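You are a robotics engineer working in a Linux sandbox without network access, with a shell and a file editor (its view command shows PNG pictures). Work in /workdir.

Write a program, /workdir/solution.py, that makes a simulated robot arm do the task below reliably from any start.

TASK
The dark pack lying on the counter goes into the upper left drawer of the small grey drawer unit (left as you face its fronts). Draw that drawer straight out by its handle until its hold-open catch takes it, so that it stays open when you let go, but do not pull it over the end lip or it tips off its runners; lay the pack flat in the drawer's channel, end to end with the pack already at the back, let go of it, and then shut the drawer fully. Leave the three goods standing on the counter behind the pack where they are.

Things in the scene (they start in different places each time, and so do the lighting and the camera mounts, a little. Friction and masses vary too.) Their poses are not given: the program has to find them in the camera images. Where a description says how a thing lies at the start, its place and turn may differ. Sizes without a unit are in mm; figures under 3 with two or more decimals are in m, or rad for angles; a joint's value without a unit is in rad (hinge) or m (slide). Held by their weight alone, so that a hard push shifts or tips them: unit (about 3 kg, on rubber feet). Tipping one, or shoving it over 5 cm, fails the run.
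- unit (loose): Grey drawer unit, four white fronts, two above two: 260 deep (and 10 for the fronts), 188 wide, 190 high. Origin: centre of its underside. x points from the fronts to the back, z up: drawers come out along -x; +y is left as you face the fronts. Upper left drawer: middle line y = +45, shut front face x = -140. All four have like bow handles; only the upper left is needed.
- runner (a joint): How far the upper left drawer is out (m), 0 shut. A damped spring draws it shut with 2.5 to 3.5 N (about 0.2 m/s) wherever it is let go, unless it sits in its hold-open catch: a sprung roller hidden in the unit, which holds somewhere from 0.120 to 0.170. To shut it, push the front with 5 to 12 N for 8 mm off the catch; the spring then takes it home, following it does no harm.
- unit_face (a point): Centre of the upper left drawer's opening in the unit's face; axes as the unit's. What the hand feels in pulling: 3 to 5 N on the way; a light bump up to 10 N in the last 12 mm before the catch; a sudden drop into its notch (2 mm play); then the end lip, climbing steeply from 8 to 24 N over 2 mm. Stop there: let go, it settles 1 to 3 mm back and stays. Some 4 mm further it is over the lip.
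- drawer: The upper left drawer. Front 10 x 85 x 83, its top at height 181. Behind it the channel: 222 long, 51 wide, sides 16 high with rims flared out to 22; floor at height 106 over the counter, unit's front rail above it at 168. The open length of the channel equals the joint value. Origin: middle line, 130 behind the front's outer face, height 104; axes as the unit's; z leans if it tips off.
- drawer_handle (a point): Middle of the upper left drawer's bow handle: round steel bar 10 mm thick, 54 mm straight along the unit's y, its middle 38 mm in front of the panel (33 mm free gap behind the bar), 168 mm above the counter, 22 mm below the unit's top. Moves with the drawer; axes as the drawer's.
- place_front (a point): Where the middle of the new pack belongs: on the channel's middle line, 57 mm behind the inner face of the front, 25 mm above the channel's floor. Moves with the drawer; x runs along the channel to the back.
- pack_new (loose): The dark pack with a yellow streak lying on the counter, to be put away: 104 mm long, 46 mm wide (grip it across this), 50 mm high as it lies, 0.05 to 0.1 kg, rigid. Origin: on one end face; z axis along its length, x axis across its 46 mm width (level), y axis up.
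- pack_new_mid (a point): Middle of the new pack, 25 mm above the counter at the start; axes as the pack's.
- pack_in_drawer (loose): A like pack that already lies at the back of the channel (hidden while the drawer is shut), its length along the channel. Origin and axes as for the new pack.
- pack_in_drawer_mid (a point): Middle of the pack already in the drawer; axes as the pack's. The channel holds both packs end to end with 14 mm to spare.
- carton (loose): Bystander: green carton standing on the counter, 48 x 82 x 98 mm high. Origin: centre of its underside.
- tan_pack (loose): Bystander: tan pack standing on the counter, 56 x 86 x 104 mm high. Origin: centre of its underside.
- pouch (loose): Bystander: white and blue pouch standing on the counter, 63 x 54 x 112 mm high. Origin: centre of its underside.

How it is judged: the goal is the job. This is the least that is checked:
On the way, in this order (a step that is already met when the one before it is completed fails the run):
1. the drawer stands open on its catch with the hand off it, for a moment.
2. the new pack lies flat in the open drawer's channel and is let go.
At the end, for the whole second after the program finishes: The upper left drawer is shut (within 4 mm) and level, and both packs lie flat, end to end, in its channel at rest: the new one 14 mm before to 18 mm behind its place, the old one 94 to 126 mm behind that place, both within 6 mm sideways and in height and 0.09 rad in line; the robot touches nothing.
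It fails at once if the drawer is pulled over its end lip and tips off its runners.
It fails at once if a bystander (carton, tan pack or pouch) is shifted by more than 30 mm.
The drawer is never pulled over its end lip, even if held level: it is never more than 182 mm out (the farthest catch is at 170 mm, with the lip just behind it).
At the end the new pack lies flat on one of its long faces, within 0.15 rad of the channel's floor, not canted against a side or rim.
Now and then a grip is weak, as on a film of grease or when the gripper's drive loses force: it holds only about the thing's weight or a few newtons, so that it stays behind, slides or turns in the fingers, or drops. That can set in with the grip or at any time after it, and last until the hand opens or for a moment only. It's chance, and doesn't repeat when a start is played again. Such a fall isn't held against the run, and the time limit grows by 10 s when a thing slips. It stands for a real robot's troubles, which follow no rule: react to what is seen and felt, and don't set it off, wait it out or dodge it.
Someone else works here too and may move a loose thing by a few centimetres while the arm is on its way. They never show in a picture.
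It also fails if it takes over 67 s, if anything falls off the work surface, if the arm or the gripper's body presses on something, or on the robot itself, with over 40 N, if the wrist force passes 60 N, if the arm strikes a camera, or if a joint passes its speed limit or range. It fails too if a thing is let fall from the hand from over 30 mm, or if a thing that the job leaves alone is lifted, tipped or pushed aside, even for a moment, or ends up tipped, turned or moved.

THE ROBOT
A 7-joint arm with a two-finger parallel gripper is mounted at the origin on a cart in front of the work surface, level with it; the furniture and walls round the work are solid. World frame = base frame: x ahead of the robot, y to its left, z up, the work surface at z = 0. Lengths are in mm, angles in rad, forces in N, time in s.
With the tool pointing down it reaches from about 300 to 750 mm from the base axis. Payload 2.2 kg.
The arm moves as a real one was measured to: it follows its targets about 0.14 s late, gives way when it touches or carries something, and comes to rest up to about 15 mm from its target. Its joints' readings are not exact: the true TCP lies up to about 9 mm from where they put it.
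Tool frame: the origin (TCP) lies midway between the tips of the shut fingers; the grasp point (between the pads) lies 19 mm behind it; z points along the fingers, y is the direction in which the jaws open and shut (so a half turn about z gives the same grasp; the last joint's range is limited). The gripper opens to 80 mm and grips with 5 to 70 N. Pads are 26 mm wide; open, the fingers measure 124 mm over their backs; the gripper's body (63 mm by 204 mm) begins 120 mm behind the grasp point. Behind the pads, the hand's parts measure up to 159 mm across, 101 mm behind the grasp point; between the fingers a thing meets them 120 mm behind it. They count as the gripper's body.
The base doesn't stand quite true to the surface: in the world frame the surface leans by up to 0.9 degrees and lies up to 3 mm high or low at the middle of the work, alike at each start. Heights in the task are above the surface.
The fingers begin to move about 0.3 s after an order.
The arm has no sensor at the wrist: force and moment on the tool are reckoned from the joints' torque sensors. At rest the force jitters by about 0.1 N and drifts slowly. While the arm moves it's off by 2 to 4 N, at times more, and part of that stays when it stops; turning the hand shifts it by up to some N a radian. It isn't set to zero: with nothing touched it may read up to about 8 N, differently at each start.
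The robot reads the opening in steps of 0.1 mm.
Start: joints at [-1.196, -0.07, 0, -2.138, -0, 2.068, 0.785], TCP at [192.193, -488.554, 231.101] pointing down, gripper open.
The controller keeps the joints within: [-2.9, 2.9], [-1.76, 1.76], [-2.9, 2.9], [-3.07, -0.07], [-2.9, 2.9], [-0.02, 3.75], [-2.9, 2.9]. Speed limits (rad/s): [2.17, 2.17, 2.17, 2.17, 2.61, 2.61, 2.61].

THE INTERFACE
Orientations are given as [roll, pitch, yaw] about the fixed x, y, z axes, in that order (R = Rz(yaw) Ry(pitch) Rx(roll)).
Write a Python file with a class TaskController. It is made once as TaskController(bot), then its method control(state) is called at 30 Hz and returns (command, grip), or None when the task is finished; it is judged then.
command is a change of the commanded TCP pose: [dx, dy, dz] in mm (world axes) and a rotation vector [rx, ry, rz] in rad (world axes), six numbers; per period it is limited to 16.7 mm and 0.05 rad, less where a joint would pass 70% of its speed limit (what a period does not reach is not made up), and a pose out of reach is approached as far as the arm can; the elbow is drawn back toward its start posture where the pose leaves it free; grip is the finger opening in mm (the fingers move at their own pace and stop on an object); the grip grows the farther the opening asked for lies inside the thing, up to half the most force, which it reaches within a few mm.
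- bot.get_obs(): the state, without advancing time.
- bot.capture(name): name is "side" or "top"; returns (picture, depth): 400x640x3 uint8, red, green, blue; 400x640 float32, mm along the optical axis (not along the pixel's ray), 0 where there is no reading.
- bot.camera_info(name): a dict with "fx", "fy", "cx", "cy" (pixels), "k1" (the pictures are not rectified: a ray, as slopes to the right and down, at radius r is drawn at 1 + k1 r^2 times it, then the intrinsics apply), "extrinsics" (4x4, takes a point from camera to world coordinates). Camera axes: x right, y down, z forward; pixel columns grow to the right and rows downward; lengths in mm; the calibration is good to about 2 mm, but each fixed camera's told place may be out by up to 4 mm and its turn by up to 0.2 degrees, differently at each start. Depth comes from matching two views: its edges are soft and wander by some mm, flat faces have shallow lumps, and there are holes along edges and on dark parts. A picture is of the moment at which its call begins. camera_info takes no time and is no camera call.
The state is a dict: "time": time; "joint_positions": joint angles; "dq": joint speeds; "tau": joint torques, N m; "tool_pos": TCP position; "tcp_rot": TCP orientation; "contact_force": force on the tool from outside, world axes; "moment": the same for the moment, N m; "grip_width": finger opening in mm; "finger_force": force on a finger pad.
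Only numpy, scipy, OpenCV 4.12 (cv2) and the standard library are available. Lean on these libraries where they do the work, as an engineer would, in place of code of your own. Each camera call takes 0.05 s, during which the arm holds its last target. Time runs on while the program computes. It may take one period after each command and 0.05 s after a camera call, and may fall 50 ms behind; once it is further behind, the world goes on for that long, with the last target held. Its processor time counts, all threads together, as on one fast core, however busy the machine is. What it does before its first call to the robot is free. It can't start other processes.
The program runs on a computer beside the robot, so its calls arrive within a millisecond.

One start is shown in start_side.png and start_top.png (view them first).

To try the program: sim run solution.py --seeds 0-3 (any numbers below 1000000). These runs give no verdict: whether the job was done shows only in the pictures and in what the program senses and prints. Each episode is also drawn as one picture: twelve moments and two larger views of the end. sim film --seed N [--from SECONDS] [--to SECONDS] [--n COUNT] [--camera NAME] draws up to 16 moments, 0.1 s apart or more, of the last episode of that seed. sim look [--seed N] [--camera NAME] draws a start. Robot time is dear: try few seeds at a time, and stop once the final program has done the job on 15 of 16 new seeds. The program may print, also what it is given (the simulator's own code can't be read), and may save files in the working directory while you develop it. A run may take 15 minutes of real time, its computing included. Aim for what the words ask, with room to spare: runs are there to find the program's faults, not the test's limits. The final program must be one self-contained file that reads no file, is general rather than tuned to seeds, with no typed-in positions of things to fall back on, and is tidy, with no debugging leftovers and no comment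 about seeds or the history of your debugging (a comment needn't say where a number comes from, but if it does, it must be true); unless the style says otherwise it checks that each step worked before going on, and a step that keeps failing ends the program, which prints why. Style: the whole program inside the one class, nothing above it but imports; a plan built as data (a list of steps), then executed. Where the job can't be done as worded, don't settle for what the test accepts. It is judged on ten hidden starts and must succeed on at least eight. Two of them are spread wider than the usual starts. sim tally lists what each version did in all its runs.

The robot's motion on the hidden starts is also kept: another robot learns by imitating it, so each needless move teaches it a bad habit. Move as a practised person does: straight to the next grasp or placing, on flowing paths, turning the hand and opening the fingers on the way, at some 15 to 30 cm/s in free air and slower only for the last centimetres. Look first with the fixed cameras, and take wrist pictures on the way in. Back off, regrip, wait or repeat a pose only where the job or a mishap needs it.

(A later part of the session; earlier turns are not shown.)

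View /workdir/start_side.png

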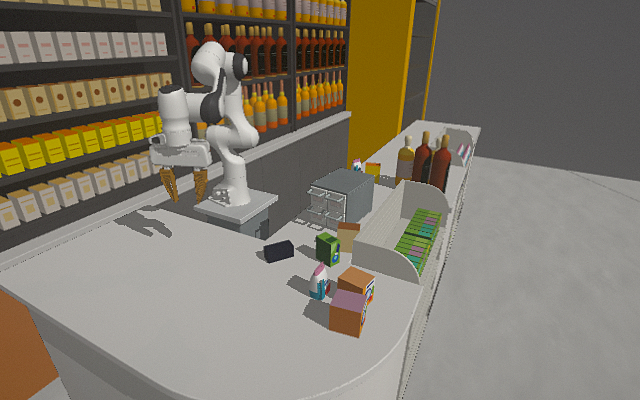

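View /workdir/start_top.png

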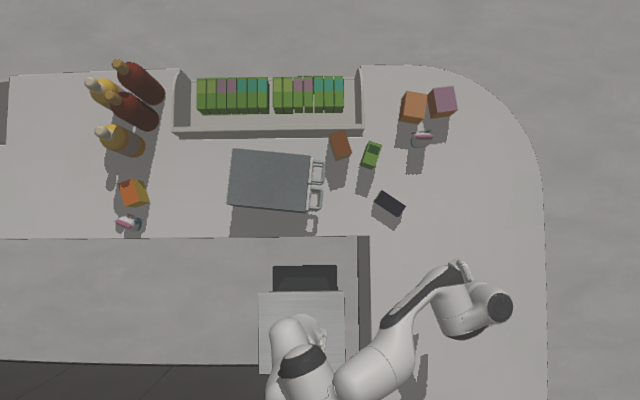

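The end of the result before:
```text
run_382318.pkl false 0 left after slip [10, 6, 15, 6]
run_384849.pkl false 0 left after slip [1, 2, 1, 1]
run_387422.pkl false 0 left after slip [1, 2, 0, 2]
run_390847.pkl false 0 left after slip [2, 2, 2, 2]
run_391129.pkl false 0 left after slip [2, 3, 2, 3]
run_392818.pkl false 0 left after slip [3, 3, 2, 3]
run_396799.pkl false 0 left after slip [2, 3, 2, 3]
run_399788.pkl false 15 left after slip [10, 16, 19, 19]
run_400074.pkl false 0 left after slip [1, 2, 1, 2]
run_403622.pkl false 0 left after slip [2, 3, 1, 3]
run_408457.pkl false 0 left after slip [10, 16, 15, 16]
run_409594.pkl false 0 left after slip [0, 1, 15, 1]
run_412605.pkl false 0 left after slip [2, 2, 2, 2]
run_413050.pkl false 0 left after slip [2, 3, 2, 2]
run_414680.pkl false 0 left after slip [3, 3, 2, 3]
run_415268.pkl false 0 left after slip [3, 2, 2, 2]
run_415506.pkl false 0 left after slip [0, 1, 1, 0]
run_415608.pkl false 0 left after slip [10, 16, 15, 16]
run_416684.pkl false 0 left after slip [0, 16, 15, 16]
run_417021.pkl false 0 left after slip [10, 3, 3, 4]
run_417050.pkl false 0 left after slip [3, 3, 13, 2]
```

```bash
cd /workdir && python3 -m py_compile solution.py && wc solution.py && sed -n 1,380p solution.py
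```

```bash
cd /workdir && sed -n 381,720p solution.py
```

```bash
cd /workdir && sed -n '721,$p' solution.py; awk 'length>120{print FILENAME": "FNR": "length}' solution.py
```

```text
 1064  6277 54977 solution.py
import itertools
from collections import Counter
from types import SimpleNamespace

import cv2
import numpy as np
from scipy.optimize import least_squares
from scipy.spatial.transform import Rotation


class TaskController:
    """Opens the upper left drawer, lays the dark pack in its channel and shuts the drawer.

    All planning is done in the counter frame: the top camera's world, levelled so that the
    counter is z = 0. The side camera and the arm's readings are registered to that frame from
    the pictures. A pose is [x, y, z, roll, pitch, yaw]; a frame is its 4x4 matrix. The pack's
    frame lies at its middle, x along its length and z up. Units are mm, rad, N and s.
    """

    # The drawer unit, in its own frame, and the pack.
    UNIT_SIZE = (260.0, 188.0, 190.0)
    FACE_X, FRONT_X, BAR_X = -130.0, -140.0, -178.0
    CHANNEL_Y, FLOOR_Z, RIM_Z, BAR_Z, FRONT_TOP_Z = 45.0, 106.0, 128.0, 168.0, 181.0
    NEAREST_CATCH, FARTHEST_CATCH = 120.0, 170.0
    CATCH_RANGE = (120.0, 145.0, 170.0)
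    SETTLING = 7.0      # how far the bar rests behind where the pulling hand feels it at the lip
    PACK_SIZE = (104.0, 46.0, 50.0)

    # The arm, as modified Denavit-Hartenberg rows: a, d, alpha in quarter turns.
    LINKS = ((0, 333, 0), (0, 0, -1), (0, 316, 1), (82.5, 0, 1), (-82.5, 384, -1), (0, 0, 1), (88, 0, 1))
    # Sections of a finger: distance from the tip, half width, thickness.
    FINGER = ((0.0, 12.5, 1.5), (45.0, 12.5, 23.5), (112.0, 11.5, 45.0))
    # The dark cap on the wrist: offset from the last axis, distance from the TCP, slope, two radii.
    CAP = (-0.5, 389.7, 0.22, 34.3, 33.4)

    # Servo: the lag expected of the arm, and by how much each joint's target is led (rad, s).
    LAG = 0.1
    JOINT_FRICTION = np.array([3.5, 7.5, 2, 3.5, 9, 3, 10]) * 1e-3
    EXTRA_LAG = np.array([0, 0.06, 0, 0.05, 0, 0.07, 0.015])
    # Feedback gains by pose coordinate; lower in y, where the whole arm swings and is least damped.
    KP, KI = np.array([1.2, 0.7, 1.2, 1.0, 1.0, 1.0]), np.array([3.5, 2.2, 2.5, 2.5, 2.5, 2.5])
    ERROR_CAP = np.array([8.0] * 3 + [0.02] * 3)

    SPEED, TURN_RATE = 190.0, 0.72  # mean speeds of a long stroke in free air
    CREEP = 45.0                    # speed of feeling for the catch
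    GRASP_DEPTH = 21.0              # fingertips below the pack's top, which keeps them over the rims
    MAP_CORNER, MAP_CELL, MAP_SHAPE = np.array([100.0, -800.0]), 4.0, (200, 350)
    MAX_TRIES = 4

    # ------------------------------------------------------------------ plan

    def __init__(self, bot):
        self.bot = bot
        self.state = bot.get_obs()
        self.cameras = {name: self._camera(bot.camera_info(name)) for name in ("top", "side")}
        self.levelling = np.eye(4)  # takes the world into the counter frame
        self.depth_bias = 0.0       # of the side camera, on the drawer's front
        # Errors of the seven joint readings and of the base's place, with their covariance.
        self.arm_error = np.zeros(10)
        self.arm_cov = np.diag([0.004] * 4 + [0.006] * 3 + [4.0, 4.0, 3.0]) ** 2

        self.unit = self.pack = self.terrain = self.bare = None
        self.held, self.lean = None, 0.0  # the pack's pose in the tool frame; the hand's lean on it
        self.opening, self.stowed = 0.0, False
        self.lip_force = 8.0              # over the drawer's drag: more than the bump before the catch

        self.hand = self.home = self._pose(self._hand_frame(self.state))
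        self.sent, self.grip = self.hand.copy(), 80.0
        self.trim, self.sliding = np.zeros(6), np.zeros(7)
        self.give = None                  # while the drawer guides the hand: the direction it runs in
        self.clock, self.last_time = 0.0, None
        self._halt(self.hand)
        self.job = self._execute()

    def _build_plan(self):
        """The steps, as (name, action), that lead from the present state to the goal."""
        draw = [("grip the handle", self._grip_handle), ("pull to the catch", self._pull_drawer)]
        pick = [("pick up the pack", self._pick_pack)]
        aside = [("set the pack aside", self._set_pack_aside)]
        lay = [("lay the pack in", self._lay_pack)]
        shut = [("shut the drawer", self._shut_drawer)]
        if self.stowed:
            return shut
        is_open = self.opening > self.NEAREST_CATCH - 8
        if self.held is not None:  # a grip that did not serve: put the pack down and take it afresh
            first = aside if is_open else aside + draw
        elif is_open:
            out_of_reach = self._on_counter(self.pack) and self._choose_grasp([self.opening]) is None
            first = shut + pick + aside + draw if out_of_reach else []
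        else:
            in_drawers_way = self._choose_grasp(self.CATCH_RANGE, roomy=True) is None
            first = pick + aside + draw if in_drawers_way else draw
        return first + pick + lay + shut

    def _execute(self):
        """Runs the plan. An action returns why it failed, if it did; the rest is then planned anew."""
        trouble = self._survey()
        if trouble:
            print(f"Stopped: {trouble}.")
            return
        plan, failures = self._build_plan(), Counter()
        while plan:
            name, action = plan.pop(0)
            trouble = yield from action()
            if not trouble:
                continue
            failures[name] += 1
            if failures[name] == self.MAX_TRIES or self.pack is None:
                print(f"Stopped: could not {name}: {trouble}.")
                return
            print(f"Trying again to {name}: {trouble}.")
            plan = self._build_plan()
        print("Done: the pack is in the drawer and the drawer is shut.")

    def control(self, state):
        self.state = state
        self.hand = self._pose(self._hand_frame(state), self.hand[5])
        try:
            next(self.job)
        except StopIteration:
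            return None
        return self._servo(), self.grip

    # ------------------------------------------------------------------ steps

    def _grip_handle(self):
        """Comes down with one finger behind the bar and closes lightly on it."""
        self.grip = 26.0
        yield from self._travel(self._handle_pose(self.FRONT_TOP_Z + 22))
        top = self._look("top")
        self._register_hand(top)
        self._follow_unit(top)
        yield
        side = self._look("side")
        self._register_hand(side)
        seen = self._seen_opening(side)
        if abs(seen - self.opening) > 16:
            self.opening = seen * (seen > 16)
            return "the drawer is not where it was taken to be"
        yield from self._line_up(self._handle_pose(self.FRONT_TOP_Z + 22))
        if not (yield from self._descend(self._handle_pose(self.BAR_Z - 16), early=0.15)):
            yield from self._lift_off(self.FRONT_TOP_Z + 22)
            return "the fingers met something on the way down"
        yield from self._close_fingers(7.0)
        if self.state["finger_force"] < 1.5 and self.state["grip_width"] < 7.4:
            yield from self._let_go(26.0, self.FRONT_TOP_Z + 22)
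            return "the bar is not between the fingers"
        if self.opening == 0:
            self._register_touch()

    def _pull_drawer(self):
        """Draws the drawer out until it stands at the end lip, lets go and sees that it stays."""
        inward = self._frame(self.unit)[:3, 0]
        self.give = inward
        self._stroke(self._goal() - np.r_[max(0, 66 - self.opening) * inward, 0, 0, 0], 1.0)
        self.drift[:3] = -self.CREEP * inward
        yield from self._feel_for_lip(inward)
        bar, width = self._held_bar() + self.SETTLING * inward, self.state["grip_width"]
        # Ease off the lip, and by more if the jaws were forced so far apart that they cannot open further.
        self._halt(self.hand + np.r_[(2 + max(0, width - 66) / 2) * inward, 0, 0, 0])
        yield from self._let_go(min(80.0, width + 18))
        self.give = None
        self._stroke(self._raised(self.FRONT_TOP_Z + 16), 0.6)
        yield from self._finish(early=0.25)
        self._follow_unit(self._look("top"))
        self.opening = self.BAR_X - self._into(self.unit, bar)[0]
        yield
        side = self._look("side")
        self._follow_pack([side])
        return self._check_open(side)

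    def _feel_for_lip(self, inward):
        """Returns once the drawer has slowed on the bump, dropped into the notch and stalled on the lip."""
        # The arm is soft, so these show more clearly in the drawer's pace than in the force reading.
        times, outs, drag = [], [], []
        bump_at, steady, dropped, deadline = None, False, False, self.clock + 6
        while self.clock < deadline:
            yield
            force = self.state["contact_force"] @ inward
            out = self.BAR_X - self._into(self.unit, self._held_bar())[0]
            times.append(self.state["time"])
            outs.append(out)
            if out < self.NEAREST_CATCH - 12 or len(outs) < 12:
                drag.append(force)
                if force - drag[0] > 22:
                    return
                continue
            pace = (out - outs[-3]) / (times[-1] - times[-3]) / self.CREEP
            excess = force - np.median(drag[-10:])
            if bump_at is None and pace < 0.75:
                bump_at = out
            steady |= pace < 1.0
            dropped |= steady and pace > 1.2
            stalled = pace < 0.55 and (dropped or excess > self.lip_force)
            dragging_unit = bump_at is not None and out > bump_at + 20 and excess > 4
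            if stalled or dragging_unit or excess > 13 or out > self.FARTHEST_CATCH + 10:
                return

    def _check_open(self, side):
        """The drawer has run in if the camera sees past where its front should be; a hidden front is trusted."""
        panel = np.array([(self.FRONT_X - self.opening, self.CHANNEL_Y + y, z)
                          for y in range(-28, 29, 8) for z in range(115, 150, 8)])
        panel = self._apply(self._frame(self.unit), panel)
        u, v = self._project(side.camera, panel).round().astype(int).T
        behind = side.depth[v, u] - (panel - side.camera.frame[:3, 3]) @ side.camera.frame[:3, 2]
        if np.mean(behind > 22) > 0.6:
            self.opening, self.lip_force = 0.0, self.lip_force + 1.5
            return "the catch does not hold the drawer"

    def _pick_pack(self):
        """Flies to the pack, looking again on the way in as it may have been moved, and grips it."""
        for _ in range(4):
            grasp = self._choose_grasp([self.opening])
            if grasp is None:
                return "there is no room for the hand at the pack"
            aimed_at, hover = self.pack, grasp.pose + [0, 0, self.GRASP_DEPTH + 30, 0, 0, 0]
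            self.grip = grasp.width
            yield from self._travel(hover)
            top = self._look("top")
            self._register_hand(top)
            yield
            side = self._look("side")
            self._register_hand(side)
            trouble = self.opening and self._check_open(side)
            if trouble:
                return trouble
            found = self._follow_pack([top, side])
            shift = self._small_shift(aimed_at)
            if found and shift is not None:
                yield from self._line_up(hover + shift)
                found = self._follow_pack([self._look("side")])
                if found and self._small_shift(aimed_at + shift) is not None:
                    break
            if not found:
                yield from self._search_pack()
                return "the pack is not where it was"
        else:
            return "the pack does not stay put"
        if not (yield from self._descend(grasp.pose + shift, early=0.1)):
            yield from self._lift_off(hover[2])
            return "the fingers met something on the way down"
        yield from self._close_fingers(30.0)
        if not self._holding():
            yield from self._let_go(grasp.width, hover[2])
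            return "the pack is not between the fingers"
        if self.state["finger_force"] < 12:  # far weaker than asked for: take hold afresh
            yield from self._let_go(grasp.width)
            yield from self._close_fingers(30.0)
        self.lean, pack = grasp.lean, self.pack.copy()
        pack[5] += np.pi * round((self.hand[5] - pack[5]) / np.pi)
        self.held = self._pose(np.linalg.inv(self._frame(self.hand)) @ self._frame(pack))
        self.held[[1, 3, 5]] = 0, np.pi, 0

    def _set_pack_aside(self):
        """Puts the pack on a free part of the counter, already lined up with the drawer."""
        spot = self._free_spot()
        if spot is None:
            return "there is no free place on the counter"
        trouble = yield from self._carry(lambda: spot + [0, 0, 20, 0, 0, 0])
        if trouble:
            return trouble
        yield from self._lower(spot)
        if not self._holding():
            return (yield from self._lost_pack())
        self.pack, self.held = spot, None
        yield from self._let_go(60.0)
        self._stroke(self._raised(self.PACK_SIZE[2] + 30), 0.6)
        yield from self._finish(early=0.25)
        if not self._follow_pack([self._look("side")]):
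            yield from self._search_pack()
            return "the pack is not where it was put"

    def _lay_pack(self):
        """Carries the pack over the channel, lowers it to the floor and lets go."""
        axes = self._frame(self.unit)[:3, :3].T
        height, along, across = self.UNIT_SIZE[2] + 7 - self.FLOOR_Z, 0.0, 0.0
        for _ in range(4):
            # The gap is longer above the old pack, so the way down starts farther from the front.
            entry = along + np.clip((self.opening - 115) / 2, 0, 4)
            trouble = yield from self._carry(lambda: self._place(entry, across, height))
            if trouble:
                return trouble
            _, aside, short = axes @ (yield from self._lower(self._place(along, across)))
            if not self._holding():
                return (yield from self._lost_pack())
            if short < 9:
                break
            if short > 60:    # on the drawer's front
                along += 4
            elif short > 32:  # on the old pack
                along -= 4
            else:             # on a rim
                across = -1.3 * across or -2.5 * np.sign(aside)
            yield from self._lift_off(self.hand[2] - short + height)
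        else:
            return "the pack does not go down into the channel"
        self.pack, self.held = self._place(), None
        yield from self._let_go(58.0)
        self._stroke(self._raised(self.FRONT_TOP_Z + 16), 0.65)
        yield from self._finish(early=0.18)
        self.stowed = self._sees_pack_stowed(self._look("side"), slack=14)
        if not self.stowed:
            yield from self._search_pack()
        if not self.stowed:
            return "the pack does not lie flat in the channel"

    def _shut_drawer(self):
        """Pushes the handle off the catch with the fingertips, follows it home and leaves it."""
        inward = self._frame(self.unit)[:3, 0]
        along = np.r_[inward, 0, 0, 0]
        self.grip = 16.0
        home = self._on_unit(self.BAR_X - 17.5, self.BAR_Z - 12, self._nearest_yaw(self._channel_yaws()))
        yield from self._travel(home - (self.opening + 14) * along, margin=8, early=0.25)
        delay = max(0, self._time_left() - 0.2)
        self._stroke(home - max(0, self.opening - 16) * along, 0.75, delay)
        self._stroke(home, 0.35 + self.opening / 170, delay + 0.4)
        yield from self._wait(delay + 0.15)
        free, jammed = self.state["contact_force"] @ inward, False
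        while self._time_left() > -0.1 and not jammed:
            yield
            on_catch = (home - self.hand)[:3] @ inward > self.opening - 22
            jammed = free - self.state["contact_force"] @ inward > (18 if on_catch else 10)
        felt = (home - self.hand)[:3] @ inward
        if jammed:
            self._halt(self.hand)
        self._stroke(self._goal() + [0, 0, 20, 0, 0, 0] - 20 * along, 0.5)
        yield from self._finish(early=-0.1)
        seen = self._seen_opening(self._look("side"))
        self.opening = 0.0
        if felt > 5 or seen > 14:
            self.opening = max(felt, seen)
            return f"it still stands {self.opening:.0f} mm out"

    # ------------------------------------------------------------------ parts of steps

    def _carry(self, where):
        """Brings the pack to the pose `where()`, checking on the way in that it has not slipped."""
        yield from self._travel(self._hand_pose_for(where()))
        if self._holding():
            top = self._look("top")
            self._register_hand(top)
            self._follow_unit(top)
            yield
            side = self._look("side")
            self._register_hand(side)
            self._measure_hold(side)
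            yield from self._line_up(self._hand_pose_for(where()))
        if not self._holding():
            return (yield from self._lost_pack())

    def _lower(self, spot):
        """Lowers the pack until it bears; returns the hand's offset from where the pack is at `spot`."""
        down, free = self._hand_pose_for(spot), self.state["contact_force"][2]
        high = self._goal()[2] - down[2] > 45
        if high:
            self._stroke(down + [0, 0, 24, 0, 0, 0], 0.85)
        self._stroke(down - [0, 0, 2, 0, 0, 0], 0.9, delay=0.5 * high)
        forces = []
        while self._time_left() > -0.1 and self._holding():
            yield
            forces.append(self.state["contact_force"][2] - free)
            # Low down a passing force is only a flared rim guiding the pack in.
            lasting = min(forces[-5:]) if 4 < self.hand[2] - down[2] < 26 else forces[-1]
            if lasting > 6.5 or forces[-1] > 16:
                break
        self._halt(self.hand)
        return (self.hand - down)[:3]

    def _lost_pack(self):
        self._halt(self.reference)
        self.held, self.pack, self.grip = None, None, 58.0
        yield from self._search_pack()
        return "the pack slipped from the fingers"

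    def _search_pack(self):
        """Looks for the pack from where the hand is, and then with the arm out of the view."""
        yield from self._lift_off(min(self.hand[2] + 60, self.FRONT_TOP_Z + 16))
        for view_is_clear in (False, True):
            yield from (self._travel(self.home, early=0.0) if view_is_clear else self._wait(0.3))
            top, side = self._look("top"), self._look("side")
```

```text
            self.stowed = self._sees_pack_stowed(top if view_is_clear else side, slack=7)
            if self.stowed:
                self.pack = self._place()
                return
            if self._find_pack([top, side]) and (view_is_clear or self._on_counter(self.pack)):
                return
            self.pack = None

    def _holding(self):
        return 36 < self.state["grip_width"] < 54

    def _close_fingers(self, width):
        self.grip, widths = width, []
        while len(widths) < 14 or (widths[-3] - widths[-1] > 0.25 and len(widths) < 45):
            yield
            widths.append(self.state["grip_width"])

    def _let_go(self, width, rise_to=None):
        self.grip, deadline = width, self.clock + 1.0
        parted = min(width - 1, self.state["grip_width"] + 5)
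        while self.state["grip_width"] < parted and self.clock < deadline:
            yield
        if rise_to is not None:
            yield from self._lift_off(rise_to)

    def _lift_off(self, height):
        goal = self._raised(height)
        self._stroke(goal, 0.35 + (goal[2] - self._goal()[2]) / 250)
        yield from self._finish(early=0.0)

    # ------------------------------------------------------------------ poses

    def _on_unit(self, x, z, yaw):
        """A downward tool pose on the drawer's middle line."""
        return np.r_[self._apply(self._frame(self.unit), np.array([x, self.CHANNEL_Y, z])), np.pi, 0, yaw]

    def _handle_pose(self, z):
        yaw = self._nearest_yaw(self._yaws(self.unit[5] + np.pi / 2, self.unit))
        return self._on_unit(self.BAR_X - self.opening, z, yaw)

    def _place(self, along=0.0, across=0.0, up=0.0):
        """The pose in which the new pack belongs, shifted along the unit's axes."""
        middle = np.array([self.FACE_X - self.opening + 57 + along, self.CHANNEL_Y + across,
                           self.FLOOR_Z + self.PACK_SIZE[2] / 2 + up])
        return np.r_[self._apply(self._frame(self.unit), middle), 0, 0, self.unit[5]]

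    @staticmethod
    def _on_counter(pack):
        return pack[2] < 35

    def _small_shift(self, earlier):
        """How the pack's pose differs from an earlier one; None if it takes a new approach."""
        shift = self.pack - earlier
        shift[3:] = 0, 0, (shift[5] + np.pi / 2) % np.pi - np.pi / 2
        return shift if np.linalg.norm(shift[:3]) < 5 and abs(shift[5]) < 0.08 else None

    def _held_bar(self):
        """The handle's bar lies against the inner finger, even if the pull has forced the jaws apart."""
        return self.hand[:3] + self._frame(self.unit)[:3, 0] * (self.state["grip_width"] - 7.5) / 2

    def _raised(self, height):
        goal = self._goal()
        goal[2] = max(goal[2], height)
        return goal

    @staticmethod
    def _yaws(yaw, place):
        """The equivalents of `yaw`, half a turn apart, that the last joint allows at `place`."""
        yaws = yaw + np.pi * np.arange(-4, 5)
        return yaws[abs(yaws - np.arctan2(place[1], place[0]) - np.pi / 4) < 2.72]

    def _nearest_yaw(self, yaws):
        return min(yaws, key=lambda yaw: abs(yaw - self._goal()[5]))

    def _channel_yaws(self, lean=0.0):
        """Tool yaws along the channel at which a hand that leans along its heading leans off the unit."""
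        yaws = self._yaws(self.unit[5], self._on_unit(self.BAR_X, 0, 0))
        return [yaw for yaw in yaws if lean * np.cos(yaw - self.unit[5]) < 0.1]

    def _hand_pose_for(self, spot):
        """The tool pose that brings the held pack to `spot`."""
        yaw = self._nearest_yaw(self._channel_yaws(self.lean) or self._channel_yaws())
        return self._pose(self._frame([*spot[:3], 0, 0, yaw]) @ np.linalg.inv(self._frame(self.held)), yaw)

    def _choose_grasp(self, openings, roomy=False):
        """The plainest grasp across the pack's width that keeps the hand clear of everything."""
        pack = self.pack
        levels = [(16, 74.0, 0.0), (12, 64.0, 0.0)]
        if not roomy:
            levels += [(8, 60.0, 0.0), (8, 64.0, 0.2), (8, 64.0, -0.2), (4, 58.0, 0.0)]
        for margin, width, roll in levels:
            heights, hand = self._obstacles(openings, margin), self._hand_points(width)
            for tilt, shift in ((0, 0), (0, 10), (0.2, 5), (0.35, 8), (0.5, 5)):
                options = []
                for yaw, side in itertools.product(self._yaws(pack[5], pack), (1, -1)):
                    z = pack[2] + self.PACK_SIZE[2] / 2 - self.GRASP_DEPTH + 10 * np.sin(tilt)
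                    offset = side * shift * np.array([np.cos(yaw), np.sin(yaw)])
                    pose = np.r_[pack[:2] + offset, z, np.pi + roll, side * tilt, yaw]
                    lean = side * np.sin(tilt)
                    onward = [abs(y - yaw) for y in self._channel_yaws(lean)]
                    if onward and self._above(heights, self._apply(self._frame(pose), hand)).all():
                        turning = abs(yaw - self._goal()[5]) + min(onward)
                        options.append(SimpleNamespace(pose=pose, width=width, lean=lean, turning=turning))
                if options:
                    return min(options, key=lambda option: option.turning)
        return None

    def _free_spot(self):
        """The nearest bare spot from which the pack can be picked plainly with the drawer out."""
        heights = self._obstacles(self.CATCH_RANGE, 24)
        hand = self._hand_points(74.0)
        hand = hand @ self._frame([0, 0, 0, np.pi, 0, self.unit[5]])[:3, :3].T + [0, 0, 28]
        spots = np.argwhere(cv2.erode(self.bare, self._disc(85))[::4, ::4]) * 4 * self.MAP_CELL + self.MAP_CORNER
        spots = spots[abs(np.linalg.norm(spots, axis=1) - 530) < 130]
        for spot in spots[np.argsort(np.linalg.norm(spots - self.pack[:2], axis=1))]:
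            if self._above(heights, hand + [*spot, 0]).all():
                return np.r_[spot, self.PACK_SIZE[2] / 2, 0, 0, self.unit[5]]
        return None

    # ------------------------------------------------------------------ obstacles

    def _map_counter(self, top):
        """Height map of what stands on the counter, but for the unit, the pack and the arm."""
        points = self._cloud(top)
        points[..., 2] = cv2.medianBlur(np.ascontiguousarray(points[..., 2]), 3)
        points = points[(top.depth > 0) & (points[..., 2] < 400) & (points[..., 0] > 250)]
        points = points[np.linalg.norm(points[:, :2] - self.home[:2], axis=1) > 140]
        cells = self._cells(points)
        self.terrain = np.full(self.MAP_SHAPE, -1000, np.float32)
        np.maximum.at(self.terrain, cells, points[:, 2])
        self.terrain = cv2.morphologyEx(self.terrain, cv2.MORPH_CLOSE, np.ones((3, 3)))
        self._paint(self.terrain, self.pack, (-72, 72), (-42, 42), 0)
        self.bare = (abs(self.terrain) < 14).astype(np.uint8)
        self._paint(self.terrain, self.unit, (-200, 145), (-110, 110), 0)
        self.terrain[self.terrain < 14] = 0

    def _obstacles(self, openings, margin, with_pack=False):
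        """The height map with the unit and its drawer at `openings`, widened by `margin`."""
        boxes = [((self.FRONT_X, 130), (-94, 94), self.UNIT_SIZE[2]),
                 ((self.BAR_X - 5, self.FRONT_X), (-83, -7), self.BAR_Z + 5)]
        for out in openings:
            boxes += [((self.FACE_X - out, self.FACE_X), (10, 80), self.RIM_Z),
                      ((self.FRONT_X - out, self.FACE_X - out), (2, 88), self.FRONT_TOP_Z),
                      ((self.BAR_X - 5 - out, self.FRONT_X - out), (7, 83), self.BAR_Z + 5)]
        heights = np.zeros_like(self.terrain)
        if with_pack:
            self._paint(heights, self.pack, (-52, 52), (-25, 25), self.pack[2] + 25)
        for xs, ys, z in sorted(boxes, key=lambda box: box[2]):
            self._paint(heights, self.unit, xs, ys, z)
        heights = cv2.dilate(np.maximum(heights, self.terrain), self._disc(margin))
        return heights + margin / 2

    def _paint(self, heights, pose, xs, ys, z):
        corners = np.array([(xs[i], ys[j], 0) for i, j in ((0, 0), (0, 1), (1, 1), (1, 0))])
        rows, columns = self._cells(self._apply(self._frame(pose), corners))
        cv2.fillConvexPoly(heights, np.c_[columns, rows].astype(np.int32), float(z))

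    def _disc(self, radius):
        return cv2.getStructuringElement(cv2.MORPH_ELLIPSE, (2 * round(radius / self.MAP_CELL) + 1,) * 2)

    def _cells(self, points):
        cells = np.rint((points[..., :2] - self.MAP_CORNER) / self.MAP_CELL).astype(int)
        return tuple(np.moveaxis(cells.clip(0, np.array(self.MAP_SHAPE) - 1), -1, 0))

    def _above(self, heights, points):
        return points[..., 2] > heights[self._cells(points)]

    def _hand_points(self, width, held=None):
        """Points on the underside of the hand, and of the pack if `held`, in the tool frame."""
        backs, _, thicknesses = zip(*self.FINGER)
        points = [(x, side * (width / 2 + share * np.interp(back, backs, thicknesses)), -back)
                  for back in (0, 15, 30, 45, 65, 90, 120) for x in (-13, 0, 13)
                  for side in (-1, 1) for share in (0, 1)]
        for y in np.linspace(-102, 102, 15):
            points += [(x, y, -139) for x in np.linspace(-32, 32, 5)] + [(-34, y, -180), (34, y, -180)]
        if held is None:
            return np.array(points)
        bottom = np.array([(x, y, -25) for x in np.linspace(-52, 52, 8) for y in (-23, -8, 8, 23)])
        return np.vstack([points, self._apply(self._frame(held), bottom)])

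    # ------------------------------------------------------------------ motion

    def _travel(self, goal, margin=16, early=0.4):
        """Up, across and down as overlapping strokes, in the quickest timing that clears everything."""
        start = self._goal()
        heights = self._obstacles([self.opening], margin, with_pack=self.held is None and self.pack is not None)
        hand = self._hand_points(max(self.grip, self.state["grip_width"]), self.held)
        across = (goal - start) * [1, 1, 0, 1, 1, 1]
        share = np.linspace(0, 1, 31)
        poses = start * [1, 1, 0, 1, 1, 1] + np.outer(self._ease(share), across)
        swept = hand @ Rotation.from_euler("xyz", poses[:, 3:]).as_matrix().swapaxes(1, 2) + poses[:, None, :3]
        needed = heights[self._cells(swept)] - swept[..., 2]
        for end in (0, -1):
            needed[np.linalg.norm(swept[..., :2] - swept[end, :, :2], axis=2) < 3] = -np.inf
        needed = needed.max(1)

        apex = max(start[2], goal[2], needed.max() + 2)
        rise, fall = apex - start[2], apex - goal[2]
        crossing = max(0.35 + np.linalg.norm(across[:2]) / self.SPEED, np.linalg.norm(across[3:]) / self.TURN_RATE)
        options = []
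        for stretch, lead, trail in itertools.product((1.0, 0.5, 0.0), *[(0, 0.2, 0.4, 0.6, 0.8, 1)] * 2):
            rising, falling = (max(0.4 + way / 210, stretch * crossing) for way in (rise, fall))
            times = share * crossing
            z = (start[2] + rise * self._ease((times + lead * rising) / rising)
                 - fall * self._ease((times - crossing + (1 - trail) * falling) / falling))
            if (z >= needed).all():
                options.append((lead * rising + trail * falling, rising, falling, lead * rising, trail * falling))
        _, rising, falling, lead, trail = min(options, key=lambda option: option[0])
        self._stroke(start + [0, 0, rise, 0, 0, 0], rising)
        self._stroke(self._goal() + across, crossing, delay=lead)
        self._stroke(goal, falling, delay=max(0, lead + crossing + trail - falling))
        while self._time_left() > early and (self.held is None or self._holding()):
            yield

    def _line_up(self, goal):
        """Blends in a last correction and waits until the hand is on the vertical through `goal`."""
        change = goal - self._goal()
        self._stroke(goal, 0.25 + np.linalg.norm(change[:3]) / 60 + 2.5 * np.linalg.norm(change[3:]))
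        yield from self._finish(early=0.17)
        deadline = self.clock + 1.0
        while self.clock < deadline and np.linalg.norm((self.hand - self.expected) * [1, 1, 0, 100, 100, 100]) > 4:
            yield

    def _descend(self, goal, early):
        """Goes down to `goal`; returns False, halted, if the fingers meet something first."""
        self._stroke(goal, 0.65)
        free = self.state["contact_force"][2]
        while self._time_left() > early:
            yield
            if self.state["contact_force"][2] - free > 8:
                self._halt(self.hand)
                return False
        return True

    def _finish(self, early):
        while self._time_left() > early:
            yield

    def _wait(self, seconds):
        deadline = self.clock + seconds
        while self.clock < deadline:
            yield

    def _stroke(self, goal, duration, delay=0.0):
        """Adds a smooth stroke from the present goal to a new one; strokes may overlap."""
        change = goal - self._goal()
        if np.abs(change).max() > 1e-6:
            self.strokes.append((self.clock + delay, duration, change))

    def _halt(self, pose):
        """Drops all strokes and holds `pose`."""
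        self.origin, self.reference, self.delayed, self.expected = (pose.copy() for _ in range(4))
        self.strokes, self.drift = [], np.zeros(6)

    def _goal(self):
        return self.origin + sum(change for _, _, change in self.strokes)

    def _time_left(self):
        return max([start + duration for start, duration, _ in self.strokes], default=-np.inf) - self.clock

    def _reference(self):
        return self.origin + sum(change * self._ease((self.clock - start) / duration)
                                 for start, duration, change in self.strokes)

    @staticmethod
    def _ease(share):
        """Minimum-jerk progress."""
        share = np.clip(share, 0, 1)
        return share ** 3 * (10 - 15 * share + 6 * share ** 2)

    def _servo(self):
        """Commands the reference, led for the joints' lag and friction and trimmed by feedback."""
        elapsed = self.state["time"] - (self.last_time or self.state["time"] - 1 / 30)
        self.last_time, step = self.state["time"], min(elapsed, 0.05)
        for target, span in ((self.delayed, 1 / 30), (self.reference, max(0, elapsed - 1 / 30))):
            self.expected += (target - self.expected) * (1 - np.exp(-span / self.LAG))
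        error = (self.expected - self.hand).clip(-self.ERROR_CAP, self.ERROR_CAP)
        if self.give is None:
            self.trim = (self.trim + self.KI * step * error).clip(-3 * self.ERROR_CAP, 3 * self.ERROR_CAP)
        else:
            error[:3] -= self.give * (self.give @ error[:3])
        self.clock += step
        self.origin = self.origin + self.drift * step
        self.delayed, self.reference = self.reference, self._reference()

        jacobian = self._jacobian(self.state)
        to_angles = np.eye(6)
        to_angles[3:, 3:] = Rotation.from_euler("z", -self.hand[5]).as_matrix()
        jacobian = to_angles @ jacobian
        travel = np.linalg.pinv(jacobian) @ (self.reference - self.delayed)
        self.sliding += (np.sign(travel) - self.sliding) * (1 - np.exp(-abs(travel) / 0.001))
        lead = self.JOINT_FRICTION * self.sliding + self.EXTRA_LAG * travel / step
        target = self.reference + jacobian @ lead + self.trim + self.KP * error

        move = target[:3] - self.sent[:3]
        sent_turn = Rotation.from_euler("xyz", self.sent[3:])
        turn = (Rotation.from_euler("xyz", target[3:]) * sent_turn.inv()).as_rotvec()
        scale = 1 / max(1, np.linalg.norm(move) / 16, np.linalg.norm(turn) / 0.049)
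        self.sent += scale * (target - self.sent)
        return np.r_[move, turn] * scale

    # ------------------------------------------------------------------ scene

    def _survey(self):
        """First look: levels the counter, finds the things, registers the side camera and the arm."""
        top, side = self._look("top"), self._look("side")
        self._level_counter(top)
        if not self._find_unit(top):
            return "the drawer unit is not to be seen"
        if not (self._find_pack([top]) or self._find_pack([side])):
            return "the dark pack is not to be seen"
        self._learn_pack_shade(side)
        self._register_side_camera(side)
        self._register_hand(top)
        self._register_hand(side)
        self._map_counter(top)
        self.depth_bias = self._seen_opening(side)
        self.hand = self._pose(self._hand_frame(self.state))
        self.trim = self.sent - self.hand
        self._halt(self.hand)

    def _level_counter(self, top):
        points = self._cloud(top, np.s_[::3, ::3]).reshape(-1, 3)
        shades = top.picture[::3, ::3, 1].ravel()
        in_reach = (points[:, 0] > 250) & (np.hypot(points[:, 0], points[:, 1]) < 800)
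        points, shades = points[in_reach], shades[in_reach]
        design, plane = np.c_[points[:, :2], np.ones(len(points))], np.zeros(3)
        for band in (20.0, 9.0, 6.0):
            near = abs(points[:, 2] - design @ plane) < band
            plane = np.linalg.lstsq(design[near], points[near, 2], rcond=None)[0]
        top.camera.dark = 0.55 * np.median(shades[near])
        self.levelling = np.linalg.inv(self._frame([0, 0, plane[2], plane[1], -plane[0], 0]))
        for camera in self.cameras.values():
            camera.frame = self.levelling @ camera.frame

    def _find_unit(self, top):
        """The unit's top is the plateau of its size; the handles tell which end is the front."""
        length, width, height = self.UNIT_SIZE
        points = self._cloud(top)
        level = (abs(points[..., 2] - height) < 10) & (points[..., 0] > 250)
```

```text
        mask = cv2.morphologyEx(level.astype(np.uint8), cv2.MORPH_CLOSE, np.ones((3, 3)))
        mask = cv2.morphologyEx(mask, cv2.MORPH_OPEN, np.ones((9, 9)))
        count, labels, stats, _ = cv2.connectedComponentsWithStats(mask)
        if count < 2:
            return False
        plateau = points[level & (labels == 1 + stats[1:, cv2.CC_STAT_AREA].argmax())]
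        centre, sides, yaw = self._rectangle(plateau)
        if abs(sides[0] - length) > 35 or abs(sides[1] - width) > 30:
            return False
        unit = np.array([*centre, 0, 0, 0, yaw])
        x, y, z = self._into(unit, points[abs(points[..., 2] - self.BAR_Z) < 25]).T
        handles = (abs(y) < width / 2) & (abs(abs(x) + self.BAR_X) < 25)
        if np.sum(x[handles] > 0) > np.sum(x[handles] < 0):
            unit[5] += np.pi
        self.unit = unit
        self.unit, quality = self._fit_unit(top, (5, 2.5, 2))
        return quality > 0.3

    def _fit_unit(self, top, reaches):
        return self._fit_pose([top], self._unit_shape(), self.unit, np.array([30, 30, 0, 0, 0, 0.2]), reaches)

    def _follow_unit(self, top):
        """Keeps the estimate so far unless the unit has shifted by more than a fit's scatter."""
        unit, quality = self._fit_unit(top, (12, 5, 2))
        if quality > 0.4 and np.linalg.norm((unit - self.unit) * [1, 1, 0, 0, 0, 150]) > 1.5:
            self.unit = unit

    def _seen_opening(self, side):
        """How far the drawer's front stands out, from the depth on its panel below the handle."""
        x, y, z = self._into(self.unit, self._cloud(side).reshape(-1, 3)).T
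        out = self.FRONT_X - x
        panel = (abs(y - self.CHANNEL_Y) < 30) & (z > 116) & (z < 146) & (out > -20) & (out < 200)
        if panel.sum() < 20:
            return self.opening
        return np.median(out[panel & (out > np.percentile(out[panel], 90) - 12)]) - self.depth_bias

    def _sees_pack_stowed(self, view, slack):
        """Whether the pack's place in the open drawer is filled with something dark and nothing sticks up."""
        along, across, up = self._into(self._place(), self._cloud(view)[self._dark(view)]).T
        there = (abs(along) < 48) & (abs(across) < 30) & (abs(up - 35) < 45)
        return self.opening > 0 and there.sum() > 25 and abs(np.percentile(up[there], 90) - 25) < slack

    @staticmethod
    def _dark(view):
        red, green, blue = cv2.split(view.picture)
        return (green < view.camera.dark) & (cv2.subtract(cv2.max(red, green), blue) < 10)

    def _follow_pack(self, views):
        """Updates the pack's pose; on the drawer it is too well hidden for that, and is left as it was."""
        if not self._on_counter(self.pack):
            return True
        pack, quality = self._fit_pack(views, self.pack, (4, 2))
        if quality > 0.5:
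            self.pack = pack
        return quality > 0.75 or self._find_pack(views, max(0.5, quality + 0.05)) or quality > 0.5

    def _measure_hold(self, side):
        """Updates the pack's pose in the fingers if it has clearly slid or turned since it was gripped."""
        shape, hand = self._pack_shape(), self._hand_frame(side.state)
        firm = max(self._fit_pose([side], shape, self.held + [0, 0, slide, 0, 0, 0],
                                  np.array([1.5, 0, 2, 0, 0, 0]), (2, 2), hand)[1] for slide in (0, -3))
        if firm > 0.5:
            return
        fits = [self._fit_pose([side], shape, self.held + [0, 0, slide, 0, turn, 0],
                               np.array([2.5, 0, 6, 0, 0.1, 0]), (4, 2), hand)
                for slide, turn in itertools.product((0, 11), (0, -0.35, 0.35))]
        held, quality = max(fits, key=lambda fit: fit[1])
        slipped = abs(held[2] - self.held[2]) > 6 or abs(held[4] - self.held[4]) > 0.15
        if slipped and quality > max(0.45, firm + 0.17):
            self.held = held

    def _find_pack(self, views, least_quality=0.5):
        """Tries every dark, raised blob of about the pack's size and keeps the best outline fit."""
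        best, best_quality = None, least_quality
        for view in views:
            points = self._cloud(view)
            x, y, z = np.moveaxis(self._into(self.unit, points), -1, 0)
            on_unit = (x > self.FRONT_X - 8) & (x < 145) & (abs(y) < 109)
            on_unit |= (x > self.FACE_X - self.opening + 110) & (x < 0) & (abs(y - self.CHANNEL_Y) < 30) & (z < 162)
            at_hand = (z > 18) & (z < 240) & (points[..., 0] > 200) & ~on_unit
            at_hand &= np.hypot(points[..., 0], points[..., 1]) < 800
            mask = (self._dark(view) & (at_hand | (view.depth == 0))).astype(np.uint8)
            mask = cv2.morphologyEx(mask, cv2.MORPH_OPEN, np.ones((3, 3)))
            _, labels, stats, _ = cv2.connectedComponentsWithStats(mask)
            areas = stats[:, cv2.CC_STAT_AREA]
            for label in np.flatnonzero((areas > 100) & (areas < 1500)):
                blob = (labels == label)
                if np.sum(blob & at_hand) < 15:
                    continue
                for guess in self._pack_guesses(view, blob, np.percentile(z[blob & at_hand], 80)):
                    pack, quality = self._fit_pack(views, guess, (5, 2.5, 2))
                    if quality > best_quality:
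                        best, best_quality = pack, quality
        if best is not None:
            self.pack = best
        return best is not None

    def _pack_guesses(self, view, blob, top_z):
        half = self.PACK_SIZE[2] / 2
        z = half if top_z < 75 else top_z - half
        rays = view.camera.rays[blob] @ view.camera.frame[:3, :3].T
        eye = view.camera.frame[:3, 3]
        centre, sides, yaw = self._rectangle(eye + rays * (z - eye[2]) / rays[:, 2:])
        if view.name == "top":
            return [np.array([*centre, z, 0, 0, yaw])] if 60 < sides[0] < 140 and 30 < sides[1] < 85 else []
        return [np.array([*centre, z, 0, 0, yaw + turn]) for turn in (0, -0.8, 0.8, 1.6)]

    def _fit_pack(self, views, guess, reaches):
        spread = np.array([30, 30, 0, 0, 0, 0.5] if self._on_counter(guess) else [15, 15, 8, 0.1, 0.1, 0.2])
        return self._fit_pose(views, self._pack_shape(), guess, spread, reaches)

    def _learn_pack_shade(self, view):
        """Sets what counts as dark in this camera from how the pack looks in it."""
        inside = self._apply(self._frame(self.pack), self._corners(self.PACK_SIZE) / 3)
        u, v = self._project(view.camera, inside).round().astype(int).T
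        view.camera.dark = max(75, np.percentile(view.picture[v, u, 1], 30) + 35)

    def _register_side_camera(self, side):
        """Moves the side camera so that it sees the unit and the pack where the top camera does."""
        eye = side.camera.frame
        to_eye = np.linalg.inv(eye)

        def swing(error):
            return eye @ self._frame(error) @ to_eye

        error, cov = np.zeros(6), np.diag([4.0] * 3 + [0.003] * 3) ** 2
        for shape, pose in ((self._unit_shape(), self.unit), (self._pack_shape(), self.pack)):
            frame = self._frame(pose)
            fit = self._fit([side], shape, lambda x: swing(x) @ frame, error, cov, (4, 2, 2))
            if fit.quality > 0.4:
                error, cov = fit.x, fit.cov
        side.camera.frame = np.linalg.inv(swing(error)) @ eye

    def _register_hand(self, view):
        """Kalman update of the arm's errors from the wrist cap (top) or the fingers (side)."""
        shape = self._cap_shape(view.state) if view.name == "top" else self._finger_shape(view.state)
        cov = self.arm_cov + np.diag([0.0005] * 7 + [0.5] * 3) ** 2
        fit = self._fit([view], shape, self._hand_model(view.state), self.arm_error, cov, (4, 2))
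        if fit.quality > 0.3:
            self.arm_error, self.arm_cov = fit.x, fit.cov

    def _register_touch(self):
        """Kalman update of the arm's errors from the shut drawer's bar lying between the fingers."""
        inward = self._frame(self.unit)[:3, 0]
        slope = np.r_[inward @ self._jacobian(self.state)[:3], inward]
        surprise = np.clip(self.BAR_X - self._into(self.unit, self.hand[:3])[0], -6, 6)
        gain = self.arm_cov @ slope / (slope @ self.arm_cov @ slope + 0.7 ** 2)
        self.arm_error = self.arm_error + gain * surprise
        self.arm_cov = self.arm_cov - np.outer(gain, slope @ self.arm_cov)
        before, self.hand = self.hand, self._pose(self._hand_frame(self.state), self.hand[5])
        self.trim -= self.hand - before
        self._halt(self.hand)

    # ------------------------------------------------------------------ outline fitting

    def _unit_shape(self):
        def unlike(profile):
            return np.linalg.norm(profile - profile[:, :2].mean(1, keepdims=True), axis=2)

        length, width, height = self.UNIT_SIZE
        return SimpleNamespace(bodies=[self._corners((length, width, 0)) + [0, 0, height]], unlike=unlike,
                               inside=25, contrast=10, spacing=4, keep=None)

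    def _pack_shape(self):
        def unlike(profile):
            label_or_finger = profile[..., 0] - profile[..., 2] > 0.22 * (profile[..., 0] + 20)
            return np.where(label_or_finger, np.nan, profile[..., :2].mean(2))

        return SimpleNamespace(bodies=[self._corners(self.PACK_SIZE)], unlike=unlike,
                               inside=None, contrast=12, spacing=2, keep=None)

    def _cap_shape(self, state):
        offset, distance, slope, along, across = self.CAP
        angles = np.linspace(0, 2 * np.pi, 32, endpoint=False)
        rim = np.c_[offset + along * np.cos(angles), across * np.sin(angles),
                    slope * along * np.cos(angles) - distance]
        rim = Rotation.from_euler("z", np.pi / 4 - state["joint_positions"][6]).apply(rim)
        return SimpleNamespace(bodies=[rim], unlike=lambda profile: profile.mean(2),
                               inside=110, contrast=12, spacing=2, keep=None)

    def _finger_shape(self, state):
        finger = np.array([(x, state["grip_width"] / 2 + y, -back) for back, half, thick in self.FINGER
                           for x in (-half, half) for y in (0, thick)])
        return SimpleNamespace(bodies=[finger, finger * [1, -1, 1]],
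                               unlike=lambda profile: 200 - profile[..., 0] + profile[..., 2],
                               inside=155, contrast=22, spacing=2, keep=lambda points: points[:, 2] > -95)

    def _outline(self, view, shape, frame):
        """Samples the silhouettes of a shape's convex bodies: body points and outward image normals."""
        points, normals = [], []
        for body in shape.bodies:
            pixels = self._project(view.camera, self._apply(frame, body))
            hull = cv2.convexHull(pixels.astype(np.float32), returnPoints=False).ravel()
            for a, b in zip(hull, np.roll(hull, -1)):
                du, dv = pixels[b] - pixels[a]
                length = np.hypot(du, dv)
                count = int(length / shape.spacing + 0.5)
                if count:
                    points.append(body[a] + np.outer((np.arange(count) + 0.5) / count, body[b] - body[a]))
                    normals.append(np.tile([dv / length, -du / length], (count, 1)))
        points, normals = np.vstack(points), np.vstack(normals)
        keep = shape.keep(points) if shape.keep else slice(None)
        return points[keep], normals[keep]

    def _edges(self, view, shape, frame, reach):
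        """Searches across the outline, up to `reach` pixels, for where the shape's look ends."""
        points, normals = self._outline(view, shape, frame)
        world = self._apply(frame, points)
        pixels = self._project(view.camera, world)
        steps = np.arange(-reach - 1.5, reach + 2.6, 0.5)
        comb = (pixels[:, None] + steps[:, None] * normals[:, None]).astype(np.float32)
        unlike = shape.unlike(cv2.remap(view.picture, comb, None, cv2.INTER_LINEAR).astype(float))
        rise = np.nan_to_num(np.gradient(unlike, 0.5, axis=1)).clip(0)
        rows = np.arange(len(points))[:, None]
        merit = np.nan_to_num(rise / ((unlike - 0.5 * rise).clip(0) + 40)) * (1 - 0.3 * abs(steps) / reach)
        peak = 3 + merit[:, 3:-5].argmax(1)[:, None]
        peak += rise[rows, peak + np.arange(3)].argmax(1)[:, None]
        window = peak + np.arange(-2, 3)
        offsets = (rise[rows, window] * steps[window]).sum(1) / (rise[rows, window].sum(1) + 1e-9)
        before, after = unlike[rows, peak - 3][:, 0], unlike[rows, peak + 3][:, 0]
        depths = cv2.remap(view.depth, comb[rows, peak + [-3, 3]], None, cv2.INTER_NEAREST)
        distances = (world - view.camera.frame[:3, 3]) @ view.camera.frame[:3, 2:3]
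        hidden = ((depths > 0) & (depths < distances - 50)).any(1)
        found = (before < (shape.inside or view.camera.dark)) & (after - before > shape.contrast) & ~hidden
        targets = (pixels * normals).sum(1) + offsets
        return SimpleNamespace(camera=view.camera, points=points[found], normals=normals[found],
                               targets=targets[found], share=1 / len(points))

    def _misfit(self, edges, frame):
        pixels = self._project(edges.camera, self._apply(frame, edges.points))
        return (pixels * edges.normals).sum(1) - edges.targets

    def _fit(self, views, shape, model, prior, cov, reaches):
        """Fits the parameters of `model`, which gives the shape's frame, to the edges in the views.

        The quality is the share of the outline that lies on an edge, in the better view.
        """
        root, x = np.linalg.cholesky(cov), np.zeros(len(prior))
        for reach in reaches:
            frame = model(prior + root @ x)
            found = [self._edges(view, shape, frame, reach) for view in views]

            def residuals(x):
                frame = model(prior + root @ x)
                misfit = np.concatenate([self._misfit(edges, frame) for edges in found])
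                return np.r_[misfit / (1 + (misfit / (0.3 * reach)) ** 2) ** 0.375, x]

            result = least_squares(residuals, x, method="lm", max_nfev=6, xtol=1e-2, ftol=1e-2)
            x = result.x
        frame = model(prior + root @ x)
        quality = max(np.sum(abs(self._misfit(edges, frame)) < 0.8) * edges.share for edges in found)
        return SimpleNamespace(x=prior + root @ x, quality=quality,
                               cov=root @ np.linalg.inv(result.jac.T @ result.jac) @ root.T)

    def _fit_pose(self, views, shape, guess, spread, reaches, base=np.eye(4)):
        """Fits the coordinates of a pose that have a spread; the pose is relative to `base`."""
        free = np.eye(6)[:, spread > 0]
        fit = self._fit(views, shape, lambda x: base @ self._frame(guess + free @ x),
                        np.zeros(free.shape[1]), np.diag(spread[spread > 0] ** 2.0), reaches)
        return guess + free @ fit.x, fit.quality

    # ------------------------------------------------------------------ cameras and geometry

    @staticmethod
    def _camera(info):
        matrix = np.array([[info["fx"], 0, info["cx"]], [0, info["fy"], info["cy"]], [0, 0, 1]])
        pixels = np.mgrid[:640, :400].T.reshape(-1, 1, 2).astype(np.float32)
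        slopes = cv2.undistortPoints(pixels, matrix, np.array([info["k1"], 0, 0, 0])).reshape(400, 640, 2)
        return SimpleNamespace(focal=np.diag(matrix)[:2], centre=matrix[:2, 2], k1=info["k1"], dark=75,
                               frame=np.array(info["extrinsics"], float),
                               rays=np.dstack([slopes, np.ones((400, 640), np.float32)]))

    def _look(self, name):
        state = self.bot.get_obs()
        picture, depth = self.bot.capture(name)
        return SimpleNamespace(name=name, camera=self.cameras[name], picture=picture, depth=depth, state=state)

    @staticmethod
    def _cloud(view, part=np.s_[:, :]):
        """One point per pixel; a pixel without depth gives the camera's own place."""
        return cv2.transform(view.camera.rays[part] * view.depth[part][..., None], view.camera.frame[:3])

    @staticmethod
    def _project(camera, points):
        local = (points - camera.frame[:3, 3]) @ camera.frame[:3, :3]
        slopes = local[:, :2] / local[:, 2:]
        return slopes * (1 + camera.k1 * (slopes ** 2).sum(1, keepdims=True)) * camera.focal + camera.centre

    def _jacobian(self, state):
        """Motion and turn of the tool per radian of each joint."""
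        link, axes, pivots = np.eye(4), [], []
        for (a, d, quarter), angle in zip(self.LINKS, state["joint_positions"]):
            link = link @ self._frame([a, 0, 0, quarter * np.pi / 2, 0, 0]) @ self._frame([0, 0, d, 0, 0, angle])
            axes.append(link[:3, 2])
            pivots.append(link[:3, 3])
        return np.hstack([np.cross(axes, state["tool_pos"] - np.array(pivots)), axes]).T

    def _hand_model(self, state):
        """The tool's frame as a function of the arm's errors."""
        jacobian = self._jacobian(state)
        told = self.levelling @ self._frame([*state["tool_pos"], *state["tcp_rot"]])

        def model(error):
            frame = told.copy()
            frame[:3, :3] = cv2.Rodrigues(jacobian[3:] @ error[:7])[0] @ told[:3, :3]
            frame[:3, 3] += jacobian[:3] @ error[:7] + error[7:]
            return frame

        return model

    def _hand_frame(self, state):
        return self._hand_model(state)(self.arm_error)

    @staticmethod
    def _frame(pose):
        frame = np.eye(4)
        frame[:3, :3] = Rotation.from_euler("xyz", pose[3:]).as_matrix()
        frame[:3, 3] = pose[:3]
        return frame

    @staticmethod
    def _pose(frame, yaw_near=0.0):
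        """The pose of a frame, with the roll of a downward tool near pi and the yaw near `yaw_near`."""
        roll, pitch, yaw = Rotation.from_matrix(frame[:3, :3]).as_euler("xyz")
        return np.r_[frame[:3, 3], (roll + np.pi / 2) % (2 * np.pi) - np.pi / 2, pitch,
                     (yaw - yaw_near + np.pi) % (2 * np.pi) - np.pi + yaw_near]

    @staticmethod
    def _apply(frame, points):
        return points @ frame[:3, :3].T + frame[:3, 3]

    def _into(self, pose, points):
        frame = self._frame(pose)
        return (points - frame[:3, 3]) @ frame[:3, :3]

    @staticmethod
    def _corners(size):
        return np.array(list(itertools.product((-0.5, 0.5), repeat=3))) * size

    @staticmethod
    def _rectangle(points):
        """Centre, sides (long one first) and direction of the long side of the points' outline."""
        centre, sides, angle = cv2.minAreaRect(points[:, :2].astype(np.float32))
        return centre, sorted(sides, reverse=True), np.radians(angle + 90 * (sides[0] < sides[1]))
```

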